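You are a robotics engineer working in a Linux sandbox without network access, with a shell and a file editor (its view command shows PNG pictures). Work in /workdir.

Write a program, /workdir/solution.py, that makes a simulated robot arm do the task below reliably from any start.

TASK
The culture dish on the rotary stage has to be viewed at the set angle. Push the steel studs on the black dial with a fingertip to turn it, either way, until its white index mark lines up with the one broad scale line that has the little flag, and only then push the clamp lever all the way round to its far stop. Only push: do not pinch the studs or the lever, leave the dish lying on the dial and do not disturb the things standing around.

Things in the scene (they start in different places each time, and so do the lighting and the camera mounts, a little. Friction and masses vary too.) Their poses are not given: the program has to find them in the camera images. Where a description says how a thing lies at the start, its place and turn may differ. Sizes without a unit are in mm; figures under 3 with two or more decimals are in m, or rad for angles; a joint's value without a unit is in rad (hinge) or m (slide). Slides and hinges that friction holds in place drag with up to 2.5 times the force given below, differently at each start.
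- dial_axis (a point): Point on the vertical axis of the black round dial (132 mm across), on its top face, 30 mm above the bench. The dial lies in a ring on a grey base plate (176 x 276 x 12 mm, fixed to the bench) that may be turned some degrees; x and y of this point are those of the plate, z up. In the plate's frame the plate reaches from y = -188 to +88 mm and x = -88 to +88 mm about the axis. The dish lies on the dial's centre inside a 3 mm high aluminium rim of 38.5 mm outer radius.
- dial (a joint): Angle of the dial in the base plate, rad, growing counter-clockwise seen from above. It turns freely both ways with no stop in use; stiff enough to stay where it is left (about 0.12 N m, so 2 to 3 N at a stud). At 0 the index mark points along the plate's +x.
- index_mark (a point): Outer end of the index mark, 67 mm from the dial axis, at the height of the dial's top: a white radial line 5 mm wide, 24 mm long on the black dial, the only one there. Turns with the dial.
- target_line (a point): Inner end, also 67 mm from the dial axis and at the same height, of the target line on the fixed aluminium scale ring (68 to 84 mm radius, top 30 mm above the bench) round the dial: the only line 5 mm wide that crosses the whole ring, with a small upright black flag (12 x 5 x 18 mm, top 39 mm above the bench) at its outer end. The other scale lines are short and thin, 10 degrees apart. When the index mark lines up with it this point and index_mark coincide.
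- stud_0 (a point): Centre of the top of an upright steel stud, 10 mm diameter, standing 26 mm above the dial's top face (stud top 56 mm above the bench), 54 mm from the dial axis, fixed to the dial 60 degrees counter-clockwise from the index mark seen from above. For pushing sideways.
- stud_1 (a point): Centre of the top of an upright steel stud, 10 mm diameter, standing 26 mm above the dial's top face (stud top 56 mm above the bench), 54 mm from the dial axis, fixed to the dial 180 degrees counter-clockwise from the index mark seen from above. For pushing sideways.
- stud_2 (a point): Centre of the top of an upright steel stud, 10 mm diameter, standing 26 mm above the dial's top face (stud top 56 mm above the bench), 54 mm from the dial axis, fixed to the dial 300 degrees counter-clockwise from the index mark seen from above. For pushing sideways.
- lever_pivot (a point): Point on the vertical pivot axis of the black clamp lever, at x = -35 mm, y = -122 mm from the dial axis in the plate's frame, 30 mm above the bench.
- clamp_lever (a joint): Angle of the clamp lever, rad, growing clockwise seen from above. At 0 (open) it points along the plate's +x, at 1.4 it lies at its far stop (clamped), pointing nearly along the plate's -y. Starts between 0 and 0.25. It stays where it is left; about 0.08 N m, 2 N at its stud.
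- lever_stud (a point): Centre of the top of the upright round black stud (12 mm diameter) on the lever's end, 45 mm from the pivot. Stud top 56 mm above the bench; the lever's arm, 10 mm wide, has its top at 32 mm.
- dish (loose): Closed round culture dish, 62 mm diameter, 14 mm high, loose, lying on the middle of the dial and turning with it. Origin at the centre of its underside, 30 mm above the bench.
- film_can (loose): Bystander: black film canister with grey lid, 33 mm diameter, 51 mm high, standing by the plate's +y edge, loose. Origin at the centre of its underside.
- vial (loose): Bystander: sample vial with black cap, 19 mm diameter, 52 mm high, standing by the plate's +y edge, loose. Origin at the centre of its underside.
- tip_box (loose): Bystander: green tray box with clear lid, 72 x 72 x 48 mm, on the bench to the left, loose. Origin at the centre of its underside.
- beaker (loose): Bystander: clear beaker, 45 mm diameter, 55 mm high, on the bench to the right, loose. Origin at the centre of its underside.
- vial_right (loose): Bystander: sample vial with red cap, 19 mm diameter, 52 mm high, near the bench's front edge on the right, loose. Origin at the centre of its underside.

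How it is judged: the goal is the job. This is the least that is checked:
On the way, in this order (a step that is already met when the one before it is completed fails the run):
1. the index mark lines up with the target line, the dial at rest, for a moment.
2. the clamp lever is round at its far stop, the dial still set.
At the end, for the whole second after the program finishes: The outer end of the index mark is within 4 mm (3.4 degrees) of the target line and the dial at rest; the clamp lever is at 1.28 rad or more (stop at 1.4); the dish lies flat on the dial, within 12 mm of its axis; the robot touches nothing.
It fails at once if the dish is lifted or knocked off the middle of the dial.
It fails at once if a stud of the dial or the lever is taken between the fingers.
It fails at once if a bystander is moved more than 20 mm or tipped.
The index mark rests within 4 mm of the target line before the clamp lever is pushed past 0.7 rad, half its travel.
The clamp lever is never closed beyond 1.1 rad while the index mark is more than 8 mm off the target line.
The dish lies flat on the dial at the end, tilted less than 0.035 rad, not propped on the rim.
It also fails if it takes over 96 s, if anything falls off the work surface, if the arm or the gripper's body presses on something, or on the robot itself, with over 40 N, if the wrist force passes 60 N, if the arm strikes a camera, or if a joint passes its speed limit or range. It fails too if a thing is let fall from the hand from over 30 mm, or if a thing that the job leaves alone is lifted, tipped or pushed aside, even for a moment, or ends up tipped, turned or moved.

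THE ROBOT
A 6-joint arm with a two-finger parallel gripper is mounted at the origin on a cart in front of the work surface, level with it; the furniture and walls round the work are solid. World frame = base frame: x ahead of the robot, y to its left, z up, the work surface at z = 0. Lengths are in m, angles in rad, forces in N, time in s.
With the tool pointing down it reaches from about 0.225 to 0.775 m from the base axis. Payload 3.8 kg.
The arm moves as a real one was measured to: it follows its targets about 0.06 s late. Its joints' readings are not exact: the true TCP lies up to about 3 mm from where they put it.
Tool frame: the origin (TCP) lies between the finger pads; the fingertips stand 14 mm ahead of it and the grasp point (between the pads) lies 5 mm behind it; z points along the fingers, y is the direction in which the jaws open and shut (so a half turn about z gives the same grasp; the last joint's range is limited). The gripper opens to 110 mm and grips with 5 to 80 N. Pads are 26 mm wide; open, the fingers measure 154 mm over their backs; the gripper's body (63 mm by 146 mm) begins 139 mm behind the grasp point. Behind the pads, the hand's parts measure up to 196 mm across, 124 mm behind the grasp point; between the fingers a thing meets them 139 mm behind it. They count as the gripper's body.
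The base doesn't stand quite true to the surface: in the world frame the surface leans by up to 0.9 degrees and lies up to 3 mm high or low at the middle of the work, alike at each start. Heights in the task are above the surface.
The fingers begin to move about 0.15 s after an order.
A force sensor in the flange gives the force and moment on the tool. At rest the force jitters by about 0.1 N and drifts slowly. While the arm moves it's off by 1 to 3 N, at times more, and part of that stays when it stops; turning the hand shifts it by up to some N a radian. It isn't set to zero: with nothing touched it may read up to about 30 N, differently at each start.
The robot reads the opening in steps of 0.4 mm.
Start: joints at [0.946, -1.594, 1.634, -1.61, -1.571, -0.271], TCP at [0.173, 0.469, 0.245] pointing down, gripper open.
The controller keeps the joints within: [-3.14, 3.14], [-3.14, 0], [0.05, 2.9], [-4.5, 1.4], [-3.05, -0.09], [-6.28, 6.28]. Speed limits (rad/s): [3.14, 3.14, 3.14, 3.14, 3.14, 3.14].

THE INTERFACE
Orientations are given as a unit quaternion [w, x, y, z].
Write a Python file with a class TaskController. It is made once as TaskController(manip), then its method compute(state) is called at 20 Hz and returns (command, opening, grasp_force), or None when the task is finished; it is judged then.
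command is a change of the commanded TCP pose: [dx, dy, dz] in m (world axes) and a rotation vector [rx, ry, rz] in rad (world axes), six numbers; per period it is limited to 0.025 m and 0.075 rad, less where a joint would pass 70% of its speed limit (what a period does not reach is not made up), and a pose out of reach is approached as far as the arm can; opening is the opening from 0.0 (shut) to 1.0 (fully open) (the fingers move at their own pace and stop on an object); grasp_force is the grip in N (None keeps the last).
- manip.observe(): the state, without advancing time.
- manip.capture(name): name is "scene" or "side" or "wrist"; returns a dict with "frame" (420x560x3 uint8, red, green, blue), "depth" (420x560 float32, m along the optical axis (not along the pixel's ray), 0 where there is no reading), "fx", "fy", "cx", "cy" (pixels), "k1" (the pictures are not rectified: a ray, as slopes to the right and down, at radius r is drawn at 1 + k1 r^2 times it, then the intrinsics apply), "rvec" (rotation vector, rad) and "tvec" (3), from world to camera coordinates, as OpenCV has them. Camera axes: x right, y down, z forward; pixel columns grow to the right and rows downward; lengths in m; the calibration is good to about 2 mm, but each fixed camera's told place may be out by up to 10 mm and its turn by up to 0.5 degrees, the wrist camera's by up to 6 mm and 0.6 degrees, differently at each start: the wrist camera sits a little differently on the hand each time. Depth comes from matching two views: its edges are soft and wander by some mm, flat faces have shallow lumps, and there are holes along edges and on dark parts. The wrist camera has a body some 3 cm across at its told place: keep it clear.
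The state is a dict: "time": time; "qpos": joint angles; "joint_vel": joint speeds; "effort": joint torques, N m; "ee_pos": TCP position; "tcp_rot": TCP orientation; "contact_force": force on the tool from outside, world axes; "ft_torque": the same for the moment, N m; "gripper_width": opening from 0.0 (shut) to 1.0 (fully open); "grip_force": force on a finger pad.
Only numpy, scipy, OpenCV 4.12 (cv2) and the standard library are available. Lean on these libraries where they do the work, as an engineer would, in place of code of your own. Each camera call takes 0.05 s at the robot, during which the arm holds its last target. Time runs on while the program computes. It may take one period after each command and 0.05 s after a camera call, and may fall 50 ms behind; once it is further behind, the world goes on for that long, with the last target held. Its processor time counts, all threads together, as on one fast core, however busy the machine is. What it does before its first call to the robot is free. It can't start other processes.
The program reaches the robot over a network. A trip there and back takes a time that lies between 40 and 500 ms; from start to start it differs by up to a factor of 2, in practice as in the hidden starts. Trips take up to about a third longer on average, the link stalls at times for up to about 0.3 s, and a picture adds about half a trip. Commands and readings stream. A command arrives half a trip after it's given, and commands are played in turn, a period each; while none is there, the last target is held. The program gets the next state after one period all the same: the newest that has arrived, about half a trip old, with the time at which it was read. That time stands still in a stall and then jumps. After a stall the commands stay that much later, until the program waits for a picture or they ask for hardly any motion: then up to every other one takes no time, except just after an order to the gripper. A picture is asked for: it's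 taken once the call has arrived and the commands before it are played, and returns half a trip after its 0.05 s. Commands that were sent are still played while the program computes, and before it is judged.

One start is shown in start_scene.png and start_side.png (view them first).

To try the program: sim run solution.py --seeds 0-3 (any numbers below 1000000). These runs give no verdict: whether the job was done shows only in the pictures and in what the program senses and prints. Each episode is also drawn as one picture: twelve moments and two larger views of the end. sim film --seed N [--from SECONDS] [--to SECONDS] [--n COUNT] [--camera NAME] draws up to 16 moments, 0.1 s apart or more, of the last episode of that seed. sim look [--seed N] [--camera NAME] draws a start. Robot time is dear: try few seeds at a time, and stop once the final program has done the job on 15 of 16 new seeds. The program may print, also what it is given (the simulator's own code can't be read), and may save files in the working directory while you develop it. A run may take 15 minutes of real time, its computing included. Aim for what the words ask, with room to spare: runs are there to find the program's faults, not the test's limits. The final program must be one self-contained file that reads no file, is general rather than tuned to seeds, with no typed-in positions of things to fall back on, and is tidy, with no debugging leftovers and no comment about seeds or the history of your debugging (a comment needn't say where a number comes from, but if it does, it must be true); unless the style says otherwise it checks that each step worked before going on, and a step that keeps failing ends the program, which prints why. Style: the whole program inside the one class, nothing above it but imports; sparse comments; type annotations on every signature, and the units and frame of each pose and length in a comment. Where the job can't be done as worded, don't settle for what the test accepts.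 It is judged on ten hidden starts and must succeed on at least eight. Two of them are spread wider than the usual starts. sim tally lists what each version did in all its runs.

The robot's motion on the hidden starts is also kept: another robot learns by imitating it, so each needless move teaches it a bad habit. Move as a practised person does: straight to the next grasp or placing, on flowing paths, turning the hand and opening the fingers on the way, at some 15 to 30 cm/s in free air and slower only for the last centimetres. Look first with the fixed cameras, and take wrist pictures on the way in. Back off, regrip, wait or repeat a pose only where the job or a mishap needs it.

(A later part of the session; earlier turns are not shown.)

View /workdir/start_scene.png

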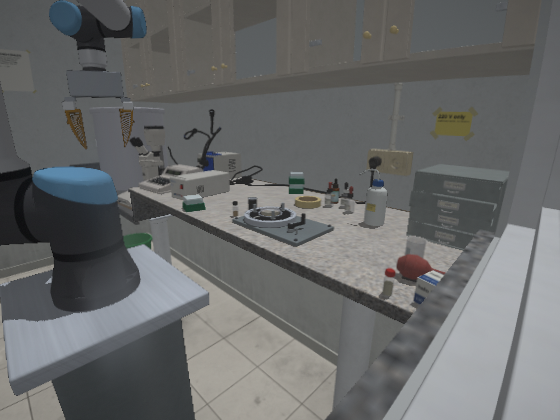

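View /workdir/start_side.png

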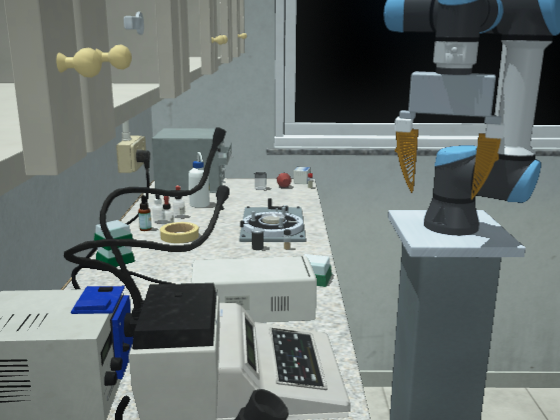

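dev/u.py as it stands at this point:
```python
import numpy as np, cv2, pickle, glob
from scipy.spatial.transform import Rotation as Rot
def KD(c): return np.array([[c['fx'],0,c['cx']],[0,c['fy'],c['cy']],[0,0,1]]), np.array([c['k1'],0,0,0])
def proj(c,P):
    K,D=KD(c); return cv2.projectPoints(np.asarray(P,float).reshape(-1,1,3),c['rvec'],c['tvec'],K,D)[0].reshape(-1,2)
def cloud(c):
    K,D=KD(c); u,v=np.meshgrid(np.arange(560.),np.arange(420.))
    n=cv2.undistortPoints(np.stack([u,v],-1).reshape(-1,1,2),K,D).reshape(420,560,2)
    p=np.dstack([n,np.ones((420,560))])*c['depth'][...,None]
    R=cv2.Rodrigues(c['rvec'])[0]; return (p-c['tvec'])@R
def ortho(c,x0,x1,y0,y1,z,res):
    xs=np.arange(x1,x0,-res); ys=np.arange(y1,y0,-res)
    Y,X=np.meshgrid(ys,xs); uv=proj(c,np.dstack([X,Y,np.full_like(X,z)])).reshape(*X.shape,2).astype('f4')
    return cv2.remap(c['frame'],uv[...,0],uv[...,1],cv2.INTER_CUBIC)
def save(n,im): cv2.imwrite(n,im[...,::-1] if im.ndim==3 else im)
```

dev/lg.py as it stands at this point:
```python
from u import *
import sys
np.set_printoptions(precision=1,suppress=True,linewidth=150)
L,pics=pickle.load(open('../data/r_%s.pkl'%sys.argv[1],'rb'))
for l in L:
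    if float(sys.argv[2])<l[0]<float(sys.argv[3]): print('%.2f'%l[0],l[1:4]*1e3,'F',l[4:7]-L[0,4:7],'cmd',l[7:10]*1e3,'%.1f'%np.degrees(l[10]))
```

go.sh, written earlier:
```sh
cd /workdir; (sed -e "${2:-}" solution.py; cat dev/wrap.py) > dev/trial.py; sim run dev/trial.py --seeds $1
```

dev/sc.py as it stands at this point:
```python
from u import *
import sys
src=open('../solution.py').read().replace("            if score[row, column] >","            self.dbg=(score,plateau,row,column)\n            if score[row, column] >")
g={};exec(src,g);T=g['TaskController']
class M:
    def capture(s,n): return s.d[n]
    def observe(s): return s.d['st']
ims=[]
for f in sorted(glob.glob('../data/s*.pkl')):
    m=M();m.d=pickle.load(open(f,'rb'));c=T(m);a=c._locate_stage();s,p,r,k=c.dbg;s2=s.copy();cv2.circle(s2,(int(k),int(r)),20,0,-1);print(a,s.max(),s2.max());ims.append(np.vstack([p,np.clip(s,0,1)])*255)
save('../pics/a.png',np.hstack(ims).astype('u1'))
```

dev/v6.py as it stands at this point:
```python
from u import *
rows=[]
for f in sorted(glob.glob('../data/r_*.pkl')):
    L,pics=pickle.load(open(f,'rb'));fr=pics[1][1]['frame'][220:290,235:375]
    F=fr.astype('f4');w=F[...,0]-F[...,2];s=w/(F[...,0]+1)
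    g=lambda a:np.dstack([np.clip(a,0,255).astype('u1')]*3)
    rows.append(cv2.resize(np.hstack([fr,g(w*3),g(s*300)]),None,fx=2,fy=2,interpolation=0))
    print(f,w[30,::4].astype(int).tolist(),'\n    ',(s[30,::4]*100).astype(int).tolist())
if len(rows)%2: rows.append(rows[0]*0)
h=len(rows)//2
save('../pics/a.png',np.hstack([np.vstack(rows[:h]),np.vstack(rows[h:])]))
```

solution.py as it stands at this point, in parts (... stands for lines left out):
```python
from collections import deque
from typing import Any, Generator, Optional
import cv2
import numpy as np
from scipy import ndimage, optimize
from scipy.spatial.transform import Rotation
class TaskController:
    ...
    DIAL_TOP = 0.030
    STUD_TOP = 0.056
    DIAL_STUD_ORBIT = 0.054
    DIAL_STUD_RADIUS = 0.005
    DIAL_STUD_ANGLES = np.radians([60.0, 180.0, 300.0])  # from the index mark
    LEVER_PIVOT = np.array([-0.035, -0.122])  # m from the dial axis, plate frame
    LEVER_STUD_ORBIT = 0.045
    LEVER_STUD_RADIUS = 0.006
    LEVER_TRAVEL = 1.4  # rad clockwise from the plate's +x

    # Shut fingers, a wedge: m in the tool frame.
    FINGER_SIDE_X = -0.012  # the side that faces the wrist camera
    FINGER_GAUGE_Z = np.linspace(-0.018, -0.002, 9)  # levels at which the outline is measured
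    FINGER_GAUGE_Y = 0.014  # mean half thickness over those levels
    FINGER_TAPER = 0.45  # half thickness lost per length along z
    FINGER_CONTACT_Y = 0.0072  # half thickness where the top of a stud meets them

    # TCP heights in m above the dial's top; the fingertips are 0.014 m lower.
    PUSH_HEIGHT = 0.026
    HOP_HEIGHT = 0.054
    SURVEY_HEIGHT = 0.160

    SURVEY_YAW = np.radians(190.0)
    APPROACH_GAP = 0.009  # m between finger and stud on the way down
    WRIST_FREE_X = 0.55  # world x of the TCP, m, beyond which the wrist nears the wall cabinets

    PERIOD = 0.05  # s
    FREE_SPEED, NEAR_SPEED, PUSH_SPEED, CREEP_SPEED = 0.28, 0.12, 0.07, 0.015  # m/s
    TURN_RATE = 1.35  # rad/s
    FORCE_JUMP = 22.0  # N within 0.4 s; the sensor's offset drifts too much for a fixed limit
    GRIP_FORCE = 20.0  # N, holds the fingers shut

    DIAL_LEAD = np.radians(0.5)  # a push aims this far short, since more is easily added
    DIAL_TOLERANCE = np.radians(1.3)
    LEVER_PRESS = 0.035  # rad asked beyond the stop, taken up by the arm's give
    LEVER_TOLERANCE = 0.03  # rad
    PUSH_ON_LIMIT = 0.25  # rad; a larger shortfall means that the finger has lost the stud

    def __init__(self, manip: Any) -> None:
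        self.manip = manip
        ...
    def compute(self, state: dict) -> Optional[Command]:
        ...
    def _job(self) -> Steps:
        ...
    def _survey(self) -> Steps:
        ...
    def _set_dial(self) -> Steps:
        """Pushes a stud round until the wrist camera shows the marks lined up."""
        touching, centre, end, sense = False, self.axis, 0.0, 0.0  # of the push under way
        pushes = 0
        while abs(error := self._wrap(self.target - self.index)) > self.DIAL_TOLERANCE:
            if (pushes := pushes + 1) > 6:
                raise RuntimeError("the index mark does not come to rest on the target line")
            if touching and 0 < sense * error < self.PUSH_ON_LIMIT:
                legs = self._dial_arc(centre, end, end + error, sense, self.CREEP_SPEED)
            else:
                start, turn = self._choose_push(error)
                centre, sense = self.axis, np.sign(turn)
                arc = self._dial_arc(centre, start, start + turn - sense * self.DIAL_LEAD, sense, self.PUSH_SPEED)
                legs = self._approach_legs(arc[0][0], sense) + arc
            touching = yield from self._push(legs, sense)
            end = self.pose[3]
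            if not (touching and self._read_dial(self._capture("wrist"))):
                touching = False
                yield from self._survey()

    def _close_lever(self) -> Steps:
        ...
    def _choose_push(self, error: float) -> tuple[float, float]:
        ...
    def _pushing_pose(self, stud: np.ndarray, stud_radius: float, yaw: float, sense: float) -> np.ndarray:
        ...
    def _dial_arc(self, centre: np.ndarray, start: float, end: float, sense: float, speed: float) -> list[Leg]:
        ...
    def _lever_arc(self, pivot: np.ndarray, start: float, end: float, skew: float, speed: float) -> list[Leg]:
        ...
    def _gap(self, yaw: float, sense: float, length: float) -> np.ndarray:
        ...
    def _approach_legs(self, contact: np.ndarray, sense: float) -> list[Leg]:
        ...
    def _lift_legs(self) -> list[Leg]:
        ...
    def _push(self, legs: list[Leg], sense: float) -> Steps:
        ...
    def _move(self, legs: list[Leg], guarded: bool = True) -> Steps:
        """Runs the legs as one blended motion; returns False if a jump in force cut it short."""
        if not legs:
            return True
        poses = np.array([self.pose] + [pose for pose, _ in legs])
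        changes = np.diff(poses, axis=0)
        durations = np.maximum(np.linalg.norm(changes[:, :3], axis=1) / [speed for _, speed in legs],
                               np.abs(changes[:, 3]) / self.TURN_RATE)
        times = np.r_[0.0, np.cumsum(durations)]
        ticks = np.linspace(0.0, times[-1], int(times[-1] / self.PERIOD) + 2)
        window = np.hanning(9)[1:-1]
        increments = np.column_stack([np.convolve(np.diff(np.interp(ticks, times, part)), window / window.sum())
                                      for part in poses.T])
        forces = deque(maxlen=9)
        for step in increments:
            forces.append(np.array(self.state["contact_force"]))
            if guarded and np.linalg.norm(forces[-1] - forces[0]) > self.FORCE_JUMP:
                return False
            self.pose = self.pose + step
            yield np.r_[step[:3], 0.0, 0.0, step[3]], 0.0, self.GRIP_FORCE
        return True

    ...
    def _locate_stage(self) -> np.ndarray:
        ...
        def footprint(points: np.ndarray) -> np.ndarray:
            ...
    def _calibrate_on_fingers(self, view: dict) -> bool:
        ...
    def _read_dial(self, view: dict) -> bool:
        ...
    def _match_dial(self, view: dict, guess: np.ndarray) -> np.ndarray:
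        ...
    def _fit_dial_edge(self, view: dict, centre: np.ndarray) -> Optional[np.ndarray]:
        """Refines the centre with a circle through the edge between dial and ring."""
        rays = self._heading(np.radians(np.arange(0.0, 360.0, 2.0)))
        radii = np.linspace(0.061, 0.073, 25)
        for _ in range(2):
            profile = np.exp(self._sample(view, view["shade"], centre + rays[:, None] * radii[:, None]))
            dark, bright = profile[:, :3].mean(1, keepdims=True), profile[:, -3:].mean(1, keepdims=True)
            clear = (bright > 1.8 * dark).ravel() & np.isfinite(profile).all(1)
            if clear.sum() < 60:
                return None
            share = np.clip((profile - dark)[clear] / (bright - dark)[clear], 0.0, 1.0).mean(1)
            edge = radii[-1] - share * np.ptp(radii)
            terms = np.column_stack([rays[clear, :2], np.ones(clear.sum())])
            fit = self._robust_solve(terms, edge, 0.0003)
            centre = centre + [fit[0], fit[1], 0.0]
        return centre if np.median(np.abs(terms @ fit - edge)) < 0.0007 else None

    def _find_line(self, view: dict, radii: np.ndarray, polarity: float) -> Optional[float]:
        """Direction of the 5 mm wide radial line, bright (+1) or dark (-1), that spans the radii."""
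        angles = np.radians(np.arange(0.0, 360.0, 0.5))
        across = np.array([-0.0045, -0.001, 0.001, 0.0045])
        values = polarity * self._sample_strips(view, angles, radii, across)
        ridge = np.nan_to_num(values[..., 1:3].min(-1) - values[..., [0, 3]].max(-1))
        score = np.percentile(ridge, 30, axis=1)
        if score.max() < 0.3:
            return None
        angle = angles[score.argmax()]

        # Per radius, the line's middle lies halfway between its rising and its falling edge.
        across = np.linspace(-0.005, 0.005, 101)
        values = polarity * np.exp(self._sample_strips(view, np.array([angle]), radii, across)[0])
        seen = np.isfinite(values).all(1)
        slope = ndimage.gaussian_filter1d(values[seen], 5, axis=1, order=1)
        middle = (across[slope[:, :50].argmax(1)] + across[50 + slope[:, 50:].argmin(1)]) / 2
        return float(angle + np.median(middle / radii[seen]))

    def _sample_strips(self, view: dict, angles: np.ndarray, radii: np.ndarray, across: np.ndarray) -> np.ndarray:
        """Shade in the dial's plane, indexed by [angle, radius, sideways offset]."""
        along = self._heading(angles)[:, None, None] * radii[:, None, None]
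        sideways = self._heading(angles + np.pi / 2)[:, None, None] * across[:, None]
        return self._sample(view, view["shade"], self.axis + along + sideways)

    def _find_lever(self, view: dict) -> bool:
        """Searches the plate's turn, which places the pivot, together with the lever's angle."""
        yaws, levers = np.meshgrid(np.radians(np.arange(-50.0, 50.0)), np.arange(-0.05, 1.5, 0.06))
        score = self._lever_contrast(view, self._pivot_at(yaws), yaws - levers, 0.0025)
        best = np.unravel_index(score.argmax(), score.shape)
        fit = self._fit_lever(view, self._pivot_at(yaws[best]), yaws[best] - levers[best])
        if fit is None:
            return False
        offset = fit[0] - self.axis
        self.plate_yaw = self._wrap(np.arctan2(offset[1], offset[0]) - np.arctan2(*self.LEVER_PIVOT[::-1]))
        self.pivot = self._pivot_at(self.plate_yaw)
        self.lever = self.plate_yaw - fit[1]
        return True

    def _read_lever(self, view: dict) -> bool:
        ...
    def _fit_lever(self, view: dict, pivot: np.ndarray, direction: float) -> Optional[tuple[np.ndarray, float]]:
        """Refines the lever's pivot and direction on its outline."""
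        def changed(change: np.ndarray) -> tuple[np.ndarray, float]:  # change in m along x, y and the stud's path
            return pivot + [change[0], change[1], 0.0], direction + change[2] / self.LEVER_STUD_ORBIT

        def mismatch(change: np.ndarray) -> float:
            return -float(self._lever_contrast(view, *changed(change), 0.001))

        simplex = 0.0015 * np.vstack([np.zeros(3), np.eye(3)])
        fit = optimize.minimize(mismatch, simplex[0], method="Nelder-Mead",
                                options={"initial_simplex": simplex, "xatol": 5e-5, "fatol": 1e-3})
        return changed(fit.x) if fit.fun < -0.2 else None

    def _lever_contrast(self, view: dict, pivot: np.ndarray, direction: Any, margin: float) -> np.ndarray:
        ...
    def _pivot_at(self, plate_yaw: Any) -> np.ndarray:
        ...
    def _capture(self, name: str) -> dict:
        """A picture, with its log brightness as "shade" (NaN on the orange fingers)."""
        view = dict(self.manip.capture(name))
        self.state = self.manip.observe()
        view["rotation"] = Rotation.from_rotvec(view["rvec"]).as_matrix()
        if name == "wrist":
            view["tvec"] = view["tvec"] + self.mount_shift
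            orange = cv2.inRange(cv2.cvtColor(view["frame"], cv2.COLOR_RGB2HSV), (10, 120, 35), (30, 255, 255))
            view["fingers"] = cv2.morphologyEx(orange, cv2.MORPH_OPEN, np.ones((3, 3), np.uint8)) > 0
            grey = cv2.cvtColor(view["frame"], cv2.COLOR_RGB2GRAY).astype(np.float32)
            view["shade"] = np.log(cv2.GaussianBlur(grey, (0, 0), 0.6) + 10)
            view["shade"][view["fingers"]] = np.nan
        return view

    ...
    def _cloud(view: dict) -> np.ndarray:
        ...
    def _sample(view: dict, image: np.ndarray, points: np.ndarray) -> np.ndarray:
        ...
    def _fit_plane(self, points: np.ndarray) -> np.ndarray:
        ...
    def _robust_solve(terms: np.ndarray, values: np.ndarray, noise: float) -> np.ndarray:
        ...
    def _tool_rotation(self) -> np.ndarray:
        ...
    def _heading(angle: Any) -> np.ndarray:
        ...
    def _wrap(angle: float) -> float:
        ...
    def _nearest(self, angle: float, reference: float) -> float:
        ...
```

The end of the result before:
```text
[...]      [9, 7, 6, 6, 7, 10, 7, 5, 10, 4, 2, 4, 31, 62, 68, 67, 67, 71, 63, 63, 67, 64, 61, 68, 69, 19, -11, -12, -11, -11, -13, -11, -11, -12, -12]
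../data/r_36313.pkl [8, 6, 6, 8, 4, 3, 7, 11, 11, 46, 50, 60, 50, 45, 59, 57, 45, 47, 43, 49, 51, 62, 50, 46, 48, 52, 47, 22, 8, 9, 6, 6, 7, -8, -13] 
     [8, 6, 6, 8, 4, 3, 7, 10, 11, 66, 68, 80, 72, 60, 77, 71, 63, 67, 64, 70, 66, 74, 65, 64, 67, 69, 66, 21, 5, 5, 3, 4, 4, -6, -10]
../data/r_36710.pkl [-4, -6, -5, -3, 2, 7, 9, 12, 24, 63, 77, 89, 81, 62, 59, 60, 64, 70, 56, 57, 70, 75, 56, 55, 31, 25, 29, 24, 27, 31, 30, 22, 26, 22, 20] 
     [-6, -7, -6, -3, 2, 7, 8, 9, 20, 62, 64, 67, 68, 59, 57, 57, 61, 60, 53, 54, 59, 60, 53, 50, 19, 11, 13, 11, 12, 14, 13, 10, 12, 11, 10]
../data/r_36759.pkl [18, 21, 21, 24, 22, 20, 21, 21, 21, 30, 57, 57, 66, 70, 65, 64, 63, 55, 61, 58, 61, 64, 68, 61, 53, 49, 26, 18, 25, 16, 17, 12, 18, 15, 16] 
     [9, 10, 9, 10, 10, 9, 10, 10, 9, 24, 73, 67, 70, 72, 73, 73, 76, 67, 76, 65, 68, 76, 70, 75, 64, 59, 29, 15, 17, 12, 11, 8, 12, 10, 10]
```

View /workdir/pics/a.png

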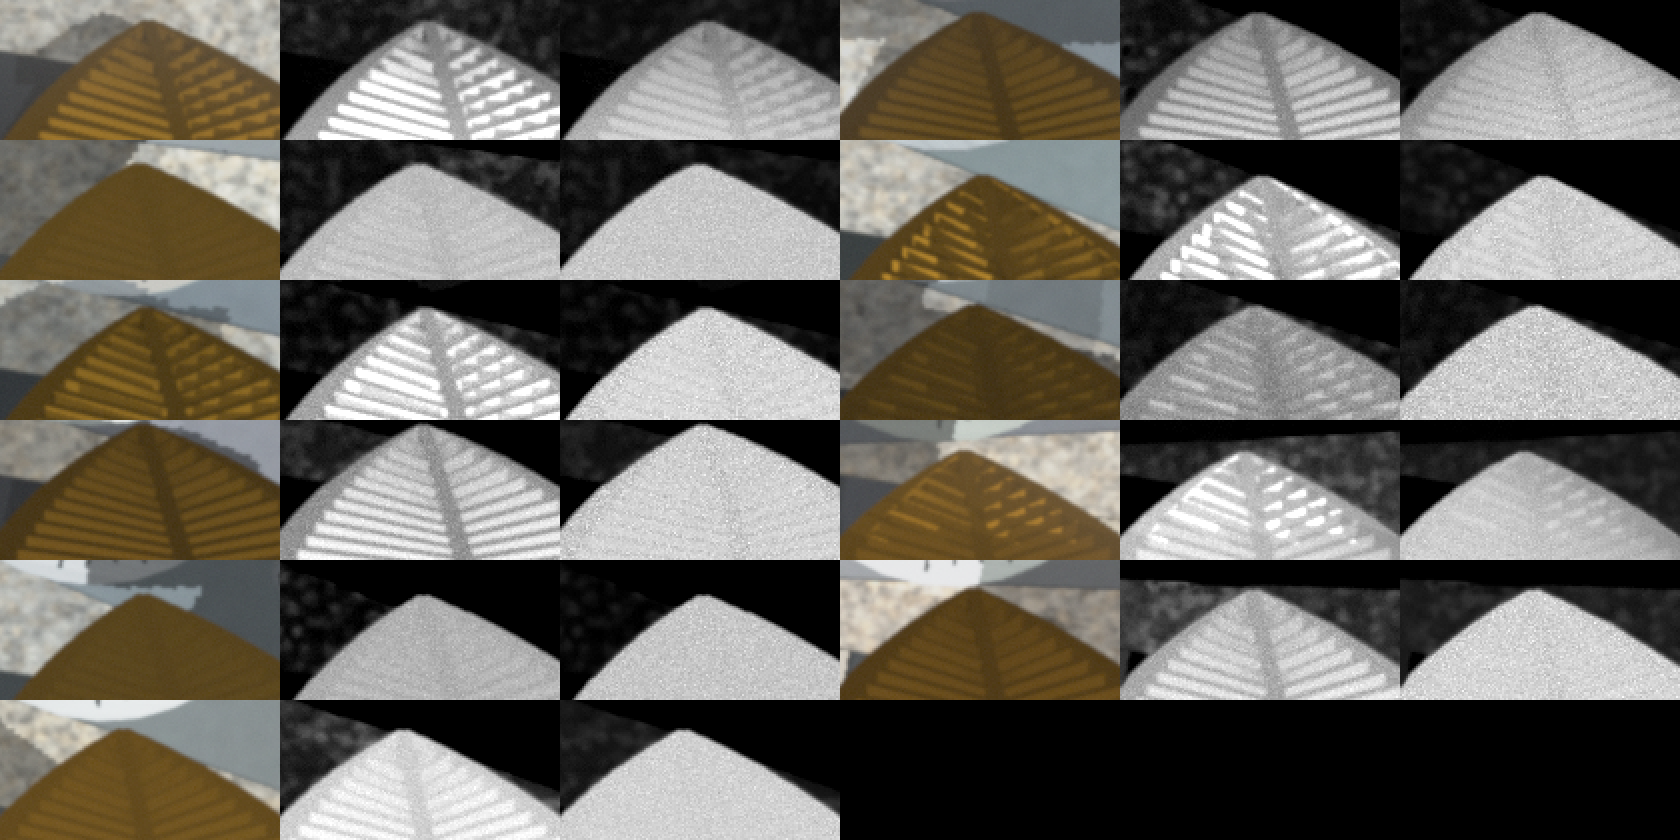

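```bash
cd /workdir; python3 - <<'E'
s=open('solution.py').read()
def rep(a,b):
    global s
    assert s.count(a)==1,(a,s.count(a)); s=s.replace(a,b)
rep('''            orange = cv2.inRange(cv2.cvtColor(view["frame"], cv2.COLOR_RGB2HSV), (10, 120, 35), (30, 255, 255))
''','''            red, _, blue = cv2.split(cv2.GaussianBlur(view["frame"].astype(np.float32), (0, 0), 0.6))
            orange = (red - blue > np.maximum(0.28 * red, 12.0)).astype(np.uint8)
''')
rep("DIAL_LEAD = np.radians(0.5)","DIAL_LEAD = np.radians(1.2)")
rep("DIAL_TOLERANCE = np.radians(1.3)","DIAL_TOLERANCE = np.radians(1.5)")
open('solution.py','w').write(s)
E
cd dev; cat > an3.py <<'E'
from u import *
import sys
src=open('../solution.py').read()
src=src.replace("        if score.max() < 0.3:","        k=score.argmax(); D.append('L%.2f/%.2f'%(score.max(),np.roll(score,-k)[16:-16].max()))\n        if score.max() < 0.3:")
src=src.replace("        return changed(fit.x) if","        D.append('V%.2f'%-fit.fun)\n        return changed(fit.x) if")
src=src.replace("        return centre if np.median","        D.append('E%d,%.2f'%(clear.sum(),1e3*np.median(np.abs(terms @ fit - edge))))\n        return centre if np.median")
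src=src.replace("        fit = self._fit_lever(view, self._pivot_at","        D.append('S%.2f/%.2f'%(score.max(),score[:,abs(np.arange(100)-best[1])>6].max()))\n        fit = self._fit_lever(view, self._pivot_at")
D=[];g={'D':D};exec(src,g);T=g['TaskController']
np.set_printoptions(precision=1,suppress=True,linewidth=150)
class M:
    def capture(s,n): return s.v
    def observe(s): return s.st
gain,haze=float(sys.argv[1]),float(sys.argv[2])
for f in sorted(glob.glob('../data/r_*.pkl')):
    L,pics=pickle.load(open(f,'rb'));print(f);m=M();c=T(m)
    for i,(n,v,st,pose,ms,ax) in enumerate(pics[1:]):
        m.v=dict(v);m.v['tvec']=v['tvec']-ms;m.v['frame']=np.clip(v['frame']*gain+haze,0,255).astype('u1');m.st=st;c.pose=pose;D.clear()
        if i==0:c.axis=ax
        v=c._capture('wrist')
        if pose[2]>.1:
            r=c._calibrate_on_fingers(v),c._read_dial(v),c._find_lever(v);t='survey'
        elif np.hypot(*(pose[:2]-c.axis[:2]))<.07: r=c._read_dial(v),;t='dial  '
        else: r=c._read_lever(v),;t='lever '
        print('  ',t,'ok' if all(r) else 'FAIL',c.axis*1e3,'err %.2f lev %.3f'%(np.degrees(c._wrap(c.target-c.index)),c.lever),*D)
E
python3 an3.py 1 0; for a in "0.5 0" "0.75 45" "1.4 0"; do echo $a; python3 an3.py $a | grep FAIL; done
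```

```text
../data/r_34988.pkl
   survey ok [490.8 -61.1  31.1] err -153.82 lev 0.189 E160,0.12 L0.89/0.04 L0.71/0.04 S0.58/0.39 V0.42
   survey ok [490.4 -60.8  30.6] err -153.77 lev 0.183 E161,0.13 L0.88/0.04 L0.70/0.04 S0.59/0.40 V0.42
   survey ok [490.5 -60.7  30.9] err -153.80 lev 0.189 E161,0.13 L0.88/0.05 L0.70/0.04 S0.58/0.39 V0.42
   survey ok [490.5 -60.9  30.6] err -153.84 lev 0.185 E159,0.11 L0.93/0.05 L0.74/0.04 S0.60/0.40 V0.43
   survey ok [490.3 -60.8  30.8] err -153.86 lev 0.186 E158,0.12 L0.92/0.05 L0.74/0.04 S0.60/0.40 V0.43
   survey ok [490.3 -60.8  30.8] err -153.86 lev 0.186 E158,0.13 L0.92/0.05 L0.73/0.05 S0.60/0.40 V0.43
../data/r_35437.pkl
   survey ok [516.7 -38.8  29.3] err 123.75 lev 0.212 E160,0.33 L1.04/0.02 L0.76/0.08 S0.64/0.45 V0.58
   dial   ok [516.5 -37.9  30.7] err 3.72 lev 0.212 E135,0.32 L1.22/0.00 L0.67/0.03
   dial   ok [516.5 -38.   30.7] err 0.00 lev 0.212 E138,0.33 L1.22/0.00 L0.95/0.03
   lever  ok [516.5 -38.   30.7] err 0.00 lev 1.399 V0.72
   survey ok [516.3 -38.5  29.2] err -0.30 lev 1.393 E164,0.34 L0.91/0.00 L0.80/0.09 S0.75/0.24 V0.62
../data/r_35553.pkl
   survey ok [493.7 -19.2  29.8] err -170.70 lev 0.214 E165,0.13 L1.19/0.08 L0.89/0.06 S0.94/0.61 V0.77
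   dial   ok [494.1 -20.1  30.2] err -1.97 lev 0.214 E141,0.13 L1.21/0.03 L1.17/0.03
   dial   ok [494.1 -20.1  30.2] err 0.04 lev 0.214 E141,0.13 L1.22/0.03 L1.16/0.02
   lever  ok [494.1 -20.1  30.2] err 0.04 lev 1.398 V0.87
   survey ok [493.4 -18.9  29.3] err 0.30 lev 1.397 E167,0.13 L1.09/0.02 L0.93/0.06 S1.03/0.32 V0.83
../data/r_35738.pkl
   survey ok [479.9  98.8  30.8] err 155.09 lev 0.098 E162,0.13 L0.95/0.06 L0.80/0.04 S0.67/0.48 V0.61
   dial   ok [479.3 100.   31.7] err 2.60 lev 0.098 E138,0.17 L1.25/0.07 L1.28/0.03
   dial   ok [479.3 100.   31.7] err -0.03 lev 0.098 E141,0.19 L1.25/0.07 L1.27/0.03
   lever  ok [479.3 100.   31.7] err -0.03 lev 1.403 V0.78
   survey ok [479.4  99.2  29.8] err 0.13 lev 1.398 E167,0.13 L0.97/0.04 L0.90/0.02 S0.74/0.25 V0.65
../data/r_35979.pkl
   survey ok [499.7   8.5  30.4] err -83.74 lev 0.161 E167,0.19 L1.20/0.04 L0.93/0.04 S0.89/0.44 V0.62
   dial   ok [500.8   5.5  30.7] err -4.86 lev 0.161 E148,0.36 L1.29/0.00 L1.17/0.03
   dial   ok [500.9   5.4  30.8] err -0.20 lev 0.161 E147,0.35 L1.28/0.00 L1.16/0.02
   lever  ok [500.9   5.4  30.8] err -0.20 lev 0.996 V0.92
   lever  ok [500.9   5.4  30.8] err -0.20 lev 1.403 V0.94
   survey ok [499.6   8.7  30.3] err 0.33 lev 1.396 E170,0.28 L1.24/-0.01 L1.06/0.05 S1.02/0.27 V0.69
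../data/r_36201.pkl
   survey ok [501.8 -78.5  29.5] err 110.56 lev 0.134 E165,0.20 L1.11/0.13 L0.98/0.07 S0.68/0.47 V0.58
   dial   ok [501.7 -78.6  30.6] err 0.90 lev 0.134 E142,0.14 L1.44/0.01 L1.25/0.04
   lever  ok [501.7 -78.6  30.6] err 0.90 lev 1.405 V0.82
   survey ok [501.5 -78.1  29.4] err 0.69 lev 1.400 E165,0.25 L1.17/0.07 L1.00/0.05 S0.73/0.25 V0.62
../data/r_36276.pkl
   survey ok [517.   -9.8  29.2] err 59.66 lev 0.123 E166,0.19 L1.06/0.06 L0.97/0.05 S0.72/0.37 V0.51
   dial   ok [517.6  -9.8  30.1] err 1.34 lev 0.123 E140,0.14 L1.21/0.08 L1.10/0.01
   dial   ok [517.6  -9.7  30.2] err -0.04 lev 0.123 E143,0.14 L1.21/0.00 L1.12/0.01
   lever  ok [517.6  -9.7  30.2] err -0.04 lev 1.401 V0.73
   survey ok [516.7  -9.3  29.1] err -0.07 lev 1.393 E164,0.19 L1.09/0.05 L0.98/0.06 S0.79/0.21 V0.54
../data/r_36287.pkl
   survey ok [498.2  23.8  29. ] err 113.16 lev 0.215 E163,0.14 L1.27/0.07 L1.01/0.08 S0.94/0.57 V0.69
   dial   ok [498.5  25.5  30.6] err 1.94 lev 0.215 E143,0.14 L1.57/0.03 L1.42/0.07
   dial   ok [498.6  25.5  30.6] err -0.09 lev 0.215 E143,0.15 L1.58/0.03 L1.43/0.07
   lever  ok [498.6  25.5  30.6] err -0.09 lev 1.406 V0.98
   survey ok [497.6  24.5  28.8] err -0.10 lev 1.399 E165,0.15 L1.25/0.05 L1.09/0.13 S1.00/0.33 V0.70
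../data/r_36313.pkl
   survey ok [507.7 100.5  30.2] err -49.55 lev 0.035 E167,0.21 L1.02/0.08 L0.88/0.03 S0.78/0.36 V0.65
   dial   ok [509.1 101.   29.7] err -6.06 lev 0.035 E140,0.18 L1.30/0.00 L1.29/0.04
   dial   ok [509.2 101.   29.8] err 0.06 lev 0.035 E143,0.21 L1.31/0.00 L1.27/0.03
   lever  ok [509.2 101.   29.8] err 0.06 lev 1.385 V0.72
   survey ok [507.5 100.8  29.6] err 0.39 lev 1.385 E172,0.19 L1.02/0.06 L0.91/0.02 S0.78/0.23 V0.65
../data/r_36710.pkl
   survey ok [472.1  76.8  30.6] err 146.11 lev 0.166 E159,0.10 L0.98/0.01 L0.78/0.07 S0.48/0.29 V0.34
   dial   ok [473.1  77.6  31.6] err 3.88 lev 0.166 E126,0.10 L0.78/0.02 L0.87/0.02
   dial   ok [473.1  77.6  31.6] err -0.07 lev 0.166 E132,0.14 L0.77/0.01 L0.87/0.02
   lever  ok [473.1  77.6  31.6] err -0.07 lev 1.397 V0.60
   survey ok [471.8  77.2  30.6] err -0.17 lev 1.396 E162,0.12 L0.95/0.04 L0.79/0.06 S0.55/0.18 V0.37
../data/r_36759.pkl
   survey ok [489.3 146.8  31.5] err -101.74 lev 0.069 E167,0.15 L0.99/0.05 L0.82/0.05 S0.81/0.52 V0.66
   dial   ok [488.6 147.3  31.8] err 0.40 lev 0.069 E143,0.24 L1.43/0.00 L1.40/0.01
   lever  ok [488.6 147.3  31.8] err 0.40 lev 1.405 V0.85
   survey ok [488.9 147.2  31.2] err 0.82 lev 1.399 E169,0.14 L1.04/0.04 L0.91/0.04 S0.88/0.26 V0.71
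0.5 0
0.75 45
1.4 0
```

```bash
cd /workdir; sed -i 's/FINGER_CONTACT_Y = 0.0072/FINGER_CONTACT_Y = 0.006/; s/fit.fun < -0.2 /fit.fun < -0.15 /' solution.py
echo normal; bash dev/go.sh 9
echo overshoot; bash dev/go.sh 3 's/DIAL_LEAD = np.radians(1.2)/DIAL_LEAD = np.radians(1.2)/; s/start + turn - sense \* self.DIAL_LEAD/start + turn - sense * (self.DIAL_LEAD - 0.1 * (pushes == 1))/'
echo short; bash dev/go.sh 7 's/FINGER_CONTACT_Y = 0.006/FINGER_CONTACT_Y = 0.011/'
echo bump; bash dev/go.sh 10 's/> self.FORCE_JUMP:/> self.FORCE_JUMP or len(self.log) in (85, 245):/'
```

```text
normal
seed 9: ran (15.89 s, 0.17 s of it while the program computed)
  peaks (forces smoothed over 0.04 s; joint_speed as a share of its limit): {'wrist_N': 4.56, 'joint_speed': 0.47}
  printed:
    id 34988
    t=2.8 dial True [ 0.4908 -0.0611  0.0311] idx 183.1 tgt 29.3 err -153.82 yaw 190
       lever True plate 7.5 lever 0.189 [ 0.4721 -0.1866  0.0311] mount [ 0.0021 -0.0004  0.0008]
    t=6.7 dial True [ 0.4887 -0.0597  0.032 ] idx 31.0 tgt 28.9 err -2.07 yaw -30
    t=7.3 dial True [ 0.4888 -0.0596  0.032 ] idx 28.9 tgt 28.9 err -0.03 yaw -32
    t=9.8 lever True 1.390 [ 0.472  -0.1855  0.0311] cmd 1.435
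    done t=10.4 max x 0.546 max dF 11.1
    t=14.5 dial True [ 0.4902 -0.0605  0.031 ] idx 29.5 tgt 29.3 err -0.11 yaw 190
       lever True plate 7.5 lever 1.391 [ 0.4714 -0.186   0.031 ] mount [ 0.0025 -0.0006  0.0006]
seed 9 drawn, picture: /workdir/pics/film_24_9.png
1 run
overshoot
seed 3: ran (16.34 s, 0.17 s of it while the program computed)
  peaks (forces smoothed over 0.04 s; joint_speed as a share of its limit): {'wrist_N': 12.81, 'joint_speed': 0.48}
  printed:
    id 35437
    t=2.8 dial True [ 0.5168 -0.0388  0.0293] idx 220.0 tgt 343.8 err 123.81 yaw 190
       lever True plate 1.6 lever 0.213 [ 0.4853 -0.1617  0.0293] mount [-0.0005  0.      0.001 ]
    t=5.9 dial True [ 0.5164 -0.0379  0.0308] idx 347.9 tgt 343.5 err -4.41 yaw 288
    t=7.2 dial True [ 0.5165 -0.038   0.031 ] idx 345.9 tgt 343.4 err -2.46 yaw 285
    t=7.9 dial True [ 0.5166 -0.038   0.031 ] idx 341.8 tgt 343.5 err 1.63 yaw 282
    t=9.2 dial True [ 0.5164 -0.0379  0.0308] idx 341.7 tgt 343.4 err 1.70 yaw 282
    t=9.8 dial True [ 0.5165 -0.0379  0.0308] idx 342.4 tgt 343.5 err 1.14 yaw 284
    t=12.6 lever True 1.400 [ 0.4867 -0.1626  0.0293] cmd 1.435
    done t=13.3 max x 0.552 max dF 12.9
    t=14.9 dial True [ 0.5163 -0.0385  0.029 ] idx 342.8 tgt 343.8 err 1.02 yaw 190
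       lever True plate 1.6 lever 1.392 [ 0.4846 -0.1614  0.029 ] mount [ 0.     -0.0003  0.0003]
seed 3 drawn, picture: /workdir/pics/film_25_3.png
1 run
short
seed 7: ran (16.92 s, 0.16 s of it while the program computed)
  peaks (forces smoothed over 0.04 s; joint_speed as a share of its limit): {'wrist_N': 6.99, 'joint_speed': 0.46}
  printed:
    id 36313
    t=2.5 dial True [0.5077 0.1005 0.0302] idx 58.2 tgt 8.6 err -49.56 yaw 190
       lever True plate -7.9 lever 0.035 [ 0.4564 -0.0155  0.0302] mount [-0.002   0.0004 -0.002 ]
    t=5.0 dial True [0.5091 0.101  0.0297] idx 16.7 tgt 9.3 err -7.43 yaw 70
    t=6.0 dial True [0.5092 0.101  0.0298] idx 9.2 tgt 9.3 err 0.14 yaw 62
    t=9.3 lever True 1.349 [ 0.4585 -0.015   0.0302] cmd 1.435
    t=10.1 lever True 1.397 [ 0.4584 -0.015   0.0302] cmd 1.521
    done t=10.7 max x 0.518 max dF 7.4
    t=15.5 dial True [0.5076 0.1009 0.0298] idx 8.2 tgt 8.6 err 0.45 yaw 190
       lever True plate -8.0 lever 1.394 [ 0.456  -0.0151  0.0298] mount [-0.0017  0.0001 -0.0022]
seed 7 drawn, picture: /workdir/pics/film_26_7.png
1 run
bump
seed 10: ran (6.06 s, 0.07 s of it while the program computed)
  peaks (forces smoothed over 0.04 s; joint_speed as a share of its limit): {'wrist_N': 5.37, 'joint_speed': 0.43}
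  printed:
    id 36201
    t=2.9 dial True [ 0.502  -0.0784  0.0302] idx 257.0 tgt 7.6 err 110.58 yaw 190
       lever True plate -10.1 lever 0.134 [ 0.446  -0.1923  0.0302] mount [-0.0043  0.002   0.0069]
    Giving up: the hand met something on its way over the stage
    done t=4.7 max x 0.468 max dF 8.7
    final look failed the hand met something on its way over the stage
seed 10 drawn, picture: /workdir/pics/film_27_10.png
1 run
```

```bash
cd /workdir/dev; python3 lg.py 35437 5.5 10; cat > v7.py <<'E'
from u import *
import sys
L,pics=pickle.load(open('../data/r_%s.pkl'%sys.argv[1],'rb'))
f=[p[1]['frame'] for p in pics[1:7]]
while len(f)<6:f.append(f[0]*0)
save('../pics/a.png',np.vstack([np.hstack(f[:3]),np.hstack(f[3:])]))
E
python3 v7.py 35437
```

View /workdir/pics/a.png

```text
5.53 [510.1 -93.4  55.2] F [-4.8 -0.6  0.6] cmd [521.4 -93.6  55.3] 286.3
5.58 [514.  -93.8  55.2] F [-4.7 -0.7  0.8] cmd [522.7 -93.6  55.3] 287.6
5.63 [517.1 -93.9  55.2] F [-4.6 -0.8  1. ] cmd [523.2 -93.5  55.3] 288.2
5.68 [519.7 -93.8  55.2] F [-4.9 -0.3  1.4] cmd [523.3 -93.5  55.3] 288.3
5.72 [521.3 -93.8  55.3] F [-4.5 -0.6  2. ] cmd [523.2 -93.6  55.4] 288.3
5.95 [523.  -93.6  55.2] F [-4.6 -0.3  1.3] cmd [522.8 -93.7  55.7] 288.3
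6.00 [523.  -93.6  55.2] F [-5.  -0.3  1.1] cmd [522.  -94.   56.7] 288.3
6.04 [523.  -93.7  55.3] F [-4.6 -0.4  1.1] cmd [520.9 -94.4  58.8] 288.3
6.10 [522.7 -93.7  55.4] F [-3.2 -0.3  0.1] cmd [519.8 -94.7  62.1] 288.3
6.15 [522.2 -93.9  56. ] F [-1.4  0.4 -0.9] cmd [519.  -95.   66.7] 288.3
6.19 [521.5 -94.   57.2] F [-0.6  0.5 -0.5] cmd [519.1 -94.9  71.9] 288.3
6.24 [520.4 -94.4  59.5] F [-1.6  0.4 -0.6] cmd [520.8 -94.3  76.9] 288.3
6.30 [519.3 -94.7  63.8] F [-1.5  0.1 -0.8] cmd [525.1 -92.8  80.7] 288.2
6.35 [518.9 -94.9  68.7] F [-2.   1.  -1.4] cmd [531.7 -90.4  82.8] 288.1
6.39 [519.5 -94.7  73. ] F [-1.8  0.4 -0.8] cmd [539.3 -87.7  82.7] 288.0
6.44 [522.1 -93.9  77.8] F [-2.2 -0.  -0.2] cmd [545.9 -85.3  80.5] 288.0
6.50 [528.  -91.9  81.8] F [-2.7  0.2  0.7] cmd [550.  -83.8  76.5] 287.9
6.54 [533.9 -89.9  83. ] F [-2.   0.1  0.7] cmd [551.6 -83.3  71.5] 287.9
6.60 [542.3 -87.   82.2] F [-0.5  0.7  1.9] cmd [551.6 -83.2  66.3] 287.9
6.64 [547.1 -85.2  79.9] F [-0.3  1.2  1. ] cmd [550.7 -83.5  62. ] 287.9
6.70 [550.9 -83.7  74.7] F [-0.3  1.1  0.4] cmd [549.1 -84.1  59.1] 287.8
6.74 [551.7 -83.2  70.3] F [-0.3  0.8 -0.1] cmd [546.8 -84.9  57.5] 287.4
6.80 [551.3 -83.3  64.5] F [-0.7  0.1 -0.8] cmd [544.5 -85.8  56.9] 286.7
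6.85 [549.9 -83.7  60.6] F [-1.   0.5 -1.3] cmd [542.5 -86.5  56.8] 285.9
6.89 [548.3 -84.2  58.5] F [-0.7  0.3 -1.4] cmd [541.3 -87.   56.8] 285.2
6.95 [545.7 -85.1  57. ] F [-1.3  0.7 -1. ] cmd [540.8 -87.3  56.8] 284.8
7.00 [543.8 -85.9  56.7] F [3.6 1.7 0.4] cmd [540.7 -87.3  56.8] 284.7
7.04 [542.6 -86.5  56.9] F [2.6 0.9 0. ] cmd [540.7 -87.3  56.8] 284.6
7.28 [541.2 -87.2  57.1] F [ 2.4  1.3 -0.1] cmd [540.6 -87.4  56.8] 284.5
7.32 [541.2 -87.2  57. ] F [ 2.5  1.3 -0.2] cmd [540.4 -87.5  56.8] 284.3
7.32 [541.2 -87.2  57. ] F [ 2.5  1.3 -0.2] cmd [540.1 -87.6  56.8] 283.9
7.42 [541.1 -87.3  57. ] F [2.5 1.2 0.1] cmd [539.6 -87.8  56.8] 283.4
7.47 [541.1 -87.3  57.1] F [ 2.6  1.3 -0.2] cmd [539.2 -88.   56.8] 282.9
7.53 [541.  -87.3  57. ] F [ 2.9  1.1 -0.3] cmd [538.9 -88.2  56.8] 282.6
7.58 [540.7 -87.5  57.1] F [ 2.9  1.2 -0.1] cmd [538.7 -88.3  56.8] 282.3
7.62 [540.3 -87.7  57. ] F [ 3.   1.1 -0.3] cmd [538.6 -88.3  56.8] 282.2
7.67 [539.9 -87.9  57. ] F [2.8 1.1 0.2] cmd [538.6 -88.3  56.8] 282.2
7.72 [539.6 -88.   57.1] F [ 2.5  0.8 -0. ] cmd [538.7 -88.3  56.9] 282.2
7.99 [539.  -88.3  57.1] F [ 2.9  1.1 -0.2] cmd [539.1 -88.2  57.2] 282.2
8.03 [539.  -88.3  57.1] F [ 2.7  0.9 -0.1] cmd [540.  -88.   58.2] 282.2
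8.09 [539.1 -88.2  57.1] F [ 2.4  1.  -0.2] cmd [541.1 -87.8  60.2] 282.2
8.14 [539.3 -88.1  57.3] F [ 1.   0.9 -0.2] cmd [542.2 -87.5  63.6] 282.2
8.19 [539.7 -88.   57.9] F [-0.8 -0.2 -1.1] cmd [543.  -87.4  68.2] 282.2
8.24 [540.5 -87.8  59.3] F [-1.1  0.3 -1.5] cmd [542.7 -87.4  73.3] 282.2
8.29 [541.6 -87.6  62.1] F [-0.9  0.6 -1. ] cmd [540.4 -87.9  78.1] 282.2
8.34 [542.5 -87.4  66.1] F [-0.4  0.  -0.9] cmd [535.4 -89.   81.6] 282.1
8.39 [542.7 -87.4  71. ] F [ 0.1 -0.2 -0.1] cmd [528.  -90.6  83.2] 282.0
8.43 [541.7 -87.7  75.2] F [0.4 0.3 0.2] cmd [520.  -92.4  82.6] 282.0
8.49 [537.6 -88.6  80.1] F [1.1 0.7 0.3] cmd [513.5 -93.8  79.9] 281.9
8.54 [531.4 -90.   82.6] F [0.2 0.3 1. ] cmd [509.8 -94.6  75.6] 281.9
8.58 [525.1 -91.4  83.1] F [-1.6  0.   0.5] cmd [508.4 -94.9  70.5] 281.8
8.64 [517.5 -93.1  81.7] F [-1.7  0.6  0.8] cmd [508.6 -94.9  65.4] 281.8
8.69 [512.3 -94.2  78.4] F [-2.1  0.4  0.7] cmd [509.6 -94.6  61.4] 281.8
8.74 [509.4 -94.8  73.8] F [-2.1  0.6 -0. ] cmd [511.4 -94.3  58.7] 281.9
8.79 [508.5 -94.9  68.6] F [-1.6  0.4 -0.2] cmd [513.5 -93.9  57.4] 282.0
8.83 [508.8 -94.8  64.6] F [-1.9  0.5 -0.2] cmd [515.4 -93.5  57. ] 282.1
8.89 [510.2 -94.5  60.3] F [-1.   0.3 -1.1] cmd [516.6 -93.2  57. ] 282.2
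8.93 [511.7 -94.1  58.4] F [-1.1  0.3 -0.9] cmd [517.2 -93.1  57. ] 282.2
8.99 [514.1 -93.7  57.1] F [-0.5  0.4 -0.6] cmd [517.3 -93.1  57. ] 282.3
9.04 [515.8 -93.4  56.9] F [-0.8  0.8 -0.3] cmd [517.3 -93.1  57. ] 282.3
9.26 [517.1 -93.1  56.9] F [-2.7  0.2  0. ] cmd [517.4 -93.1  57. ] 282.4
9.32 [517.1 -93.1  56.9] F [-2.6 -0.1 -0.3] cmd [517.6 -93.1  57. ] 282.6
9.37 [517.1 -93.1  56.9] F [-2.9  0.2 -0.1] cmd [517.9 -93.1  57. ] 282.9
9.42 [517.2 -93.1  56.9] F [-3.1  0.1 -0.1] cmd [518.3 -93.1  57. ] 283.3
9.47 [517.3 -93.1  56.9] F [-3.3 -0.   0.1] cmd [518.6 -93.1  57. ] 283.6
9.52 [517.5 -93.1  56.9] F [-3.6 -0.  -0. ] cmd [518.8 -93.1  57. ] 283.8
9.57 [517.7 -93.1  56.8] F [-4.2 -0.2  0.5] cmd [518.9 -93.1  57. ] 283.9
9.62 [518.  -93.1  56.8] F [-5.  -0.2  0.3] cmd [518.9 -93.1  57. ] 284.0
9.67 [518.2 -93.1  56.8] F [-4.7 -0.1  0.5] cmd [518.8 -93.1  57. ] 284.0
9.88 [518.5 -93.1  56.8] F [-5.1 -0.1  0.3] cmd [518.4 -93.2  57.4] 284.0
9.93 [518.5 -93.1  56.8] F [-4.7  0.   0.2] cmd [517.5 -93.4  58.4] 284.0
9.98 [518.4 -93.2  56.8] F [-4.3 -0.3  0.1] cmd [516.4 -93.7  60.4] 284.0
```

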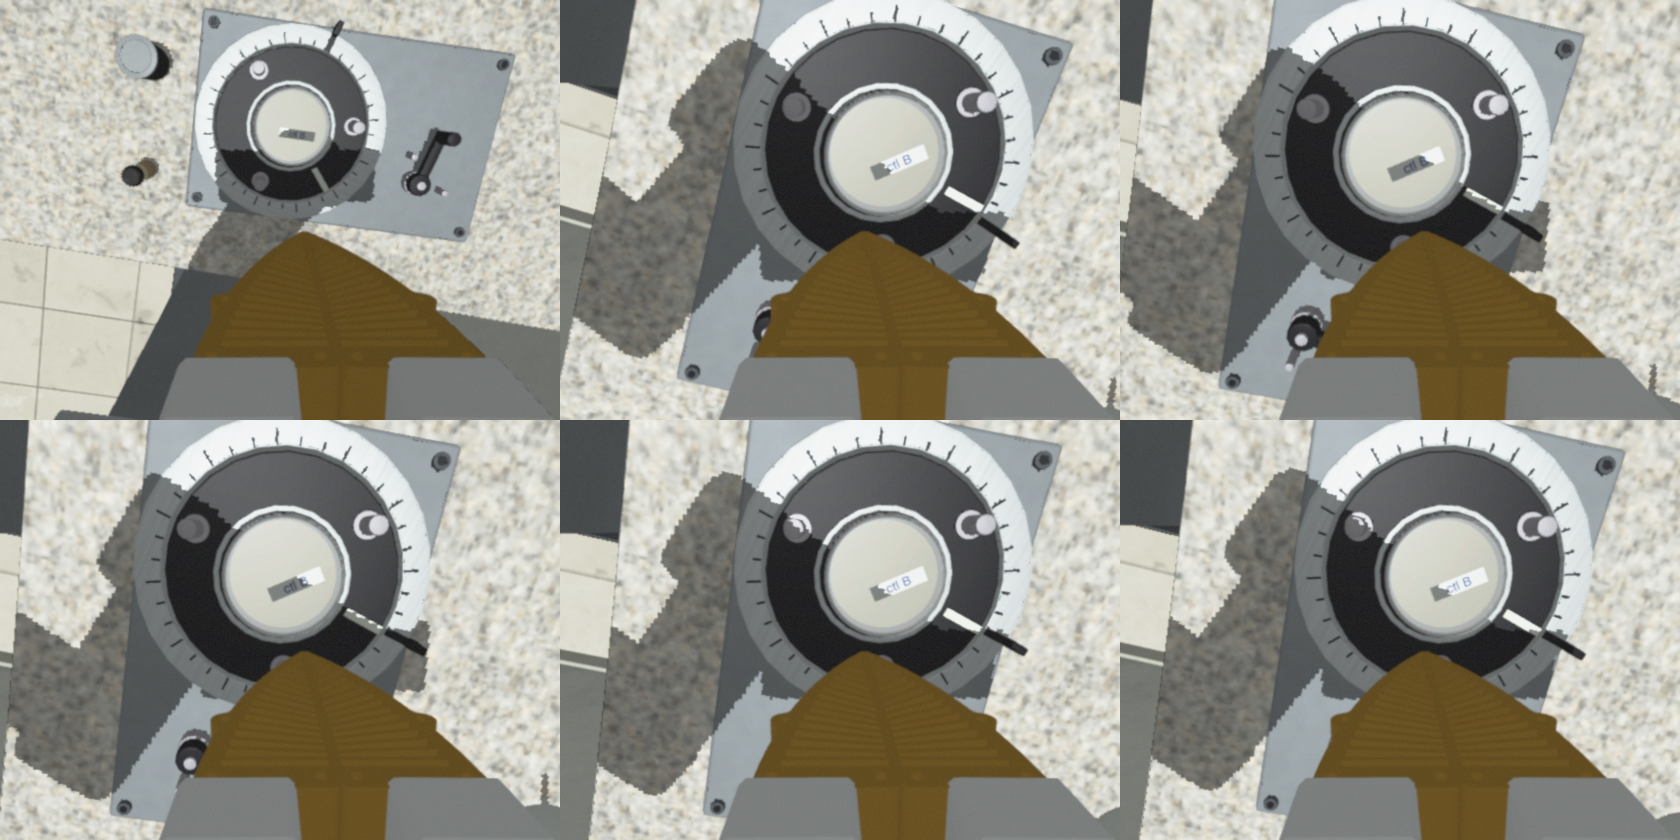

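```bash
cd /workdir/dev; python3 an3.py 1 0 | cut -c1-60 > /tmp/a; cd ..; python3 - <<'E'
s=open('solution.py').read()
i=s.index("        # Per radius, the line's middle");j=s.index("    def _sample_strips")
s=s[:i]+'''        # The line's middle is where a rising and a falling edge, a line's width apart, are strongest.
        angles = angle + np.radians(np.linspace(-2.0, 2.0, 81))
        values = polarity * self._sample_strips(view, angles, radii, np.array([-0.0033, -0.0017, 0.0017, 0.0033]))
        edges = np.nan_to_num(values[..., 1:3].sum(-1) - values[..., [0, 3]].sum(-1)).mean(1)
        return float(angles[ndimage.gaussian_filter1d(edges, 4, mode="nearest").argmax()])

'''+s[j:]
open('solution.py','w').write(s)
E
cd dev; python3 an3.py 1 0 | cut -c1-60 > /tmp/b; paste /tmp/a <(cut -c30-60 /tmp/b) | grep -v 'lever '
```

```text
../data/r_34988.pkl	
   survey ok [490.8 -61.1  31.1] err -153.82 lev 0.189 E160,	.1] err -153.70 lev 0.189 E160,
   dial   ok [488.7 -59.7  32. ] err -2.07 lev 0.189 E143,0.	. ] err -2.05 lev 0.189 E143,0.
   dial   ok [488.8 -59.6  32. ] err -0.03 lev 0.189 E144,0.	. ] err -0.05 lev 0.189 E144,0.
   survey ok [490.2 -60.5  31. ] err -0.11 lev 1.391 E165,0.	. ] err -0.10 lev 1.391 E165,0.
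../data/r_35437.pkl	
   survey ok [516.8 -38.8  29.3] err 123.81 lev 0.213 E160,0	.3] err 123.80 lev 0.213 E160,0
   dial   ok [516.4 -37.9  30.8] err -4.41 lev 0.213 E138,0.	.8] err -4.45 lev 0.213 E138,0.
   dial   ok [516.5 -38.   31. ] err -2.46 lev 0.213 E139,0.	. ] err -1.15 lev 0.213 E139,0.
   dial   ok [516.6 -38.   31. ] err 1.63 lev 0.213 E140,0.2	. ] err 1.55 lev 0.213 E140,0.2
   dial   ok [516.4 -37.9  30.8] err 1.70 lev 0.213 E137,0.3	.8] err 1.60 lev 0.213 E137,0.3
   dial   ok [516.5 -37.9  30.8] err 1.14 lev 0.213 E138,0.3	.8] err 1.10 lev 0.213 E138,0.3
   survey ok [516.3 -38.5  29. ] err 1.02 lev 1.392 E160,0.3	. ] err 1.00 lev 1.392 E160,0.3
../data/r_35553.pkl	
   survey ok [493.7 -19.2  29.8] err -170.70 lev 0.214 E165,	.8] err -170.65 lev 0.214 E165,
   dial   ok [494.1 -20.1  30.2] err -1.97 lev 0.214 E141,0.	.2] err -1.95 lev 0.214 E141,0.
   dial   ok [494.1 -20.1  30.2] err 0.04 lev 0.214 E141,0.1	.2] err 0.05 lev 0.214 E141,0.1
   survey ok [493.4 -18.9  29.3] err 0.30 lev 1.397 E167,0.1	.3] err 0.35 lev 1.397 E167,0.1
../data/r_35738.pkl	
   survey ok [479.9  98.8  30.8] err 155.09 lev 0.098 E162,0	.8] err 155.15 lev 0.098 E162,0
   dial   ok [479.3 100.   31.7] err 2.60 lev 0.098 E138,0.1	.7] err 2.65 lev 0.098 E138,0.1
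   dial   ok [479.3 100.   31.7] err -0.03 lev 0.098 E141,0.	.7] err 0.00 lev 0.098 E141,0.1
   survey ok [479.4  99.2  29.8] err 0.13 lev 1.398 E167,0.1	.8] err 0.20 lev 1.398 E167,0.1
../data/r_35979.pkl	
   survey ok [499.7   8.5  30.4] err -83.74 lev 0.161 E167,0	.4] err -83.90 lev 0.161 E167,0
   dial   ok [500.8   5.5  30.7] err -4.86 lev 0.161 E148,0.	.7] err -4.85 lev 0.161 E148,0.
   dial   ok [500.9   5.4  30.8] err -0.20 lev 0.161 E147,0.	.8] err -0.15 lev 0.161 E147,0.
   survey ok [499.6   8.7  30.3] err 0.33 lev 1.396 E170,0.2	.3] err 0.15 lev 1.396 E170,0.2
../data/r_36201.pkl	
   survey ok [502.  -78.4  30.2] err 110.58 lev 0.134 E165,0	.2] err 110.60 lev 0.134 E165,0
../data/r_36276.pkl	
   survey ok [517.   -9.8  29.2] err 59.66 lev 0.123 E166,0.	.2] err 59.75 lev 0.123 E166,0.
   dial   ok [517.6  -9.8  30.1] err 1.34 lev 0.123 E140,0.1	.1] err 1.30 lev 0.123 E140,0.1
   dial   ok [517.6  -9.7  30.2] err -0.04 lev 0.123 E143,0.	.2] err -0.05 lev 0.123 E143,0.
   survey ok [516.7  -9.3  29.1] err -0.07 lev 1.393 E164,0.	.1] err -0.05 lev 1.393 E164,0.
../data/r_36287.pkl	
   survey ok [498.2  23.8  29. ] err 113.16 lev 0.215 E163,0	. ] err 113.20 lev 0.215 E163,0
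   dial   ok [498.5  25.5  30.6] err 1.94 lev 0.215 E143,0.1	.6] err 1.85 lev 0.215 E143,0.1
   dial   ok [498.6  25.5  30.6] err -0.09 lev 0.215 E143,0.	.6] err -0.15 lev 0.215 E143,0.
   survey ok [497.6  24.5  28.8] err -0.10 lev 1.399 E165,0.	.8] err -0.05 lev 1.399 E165,0.
../data/r_36313.pkl	
   survey ok [507.7 100.5  30.2] err -49.56 lev 0.035 E167,0	.2] err -49.55 lev 0.035 E167,0
   dial   ok [509.1 101.   29.7] err -7.43 lev 0.035 E137,0.	.7] err -7.35 lev 0.035 E137,0.
   dial   ok [509.2 101.   29.8] err 0.14 lev 0.035 E143,0.2	.8] err 0.20 lev 0.035 E143,0.2
   survey ok [507.6 100.9  29.8] err 0.45 lev 1.394 E171,0.1	.8] err 0.45 lev 1.394 E171,0.1
../data/r_36710.pkl	
   survey ok [472.1  76.8  30.6] err 146.11 lev 0.166 E159,0	.6] err 146.15 lev 0.166 E159,0
   dial   ok [473.1  77.6  31.6] err 3.88 lev 0.166 E126,0.1	.6] err 3.90 lev 0.166 E126,0.1
   dial   ok [473.1  77.6  31.6] err -0.07 lev 0.166 E132,0.	.6] err -0.05 lev 0.166 E132,0.
   survey ok [471.8  77.2  30.6] err -0.17 lev 1.396 E162,0.	.6] err -0.15 lev 1.396 E162,0.
../data/r_36759.pkl	
   survey ok [489.3 146.8  31.5] err -101.74 lev 0.069 E167,	.5] err -101.75 lev 0.069 E167,
   dial   ok [488.6 147.3  31.8] err 0.40 lev 0.069 E143,0.2	.8] err 0.40 lev 0.069 E143,0.2
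   survey ok [488.9 147.2  31.2] err 0.82 lev 1.399 E169,0.1	.2] err 0.80 lev 1.399 E169,0.1
```

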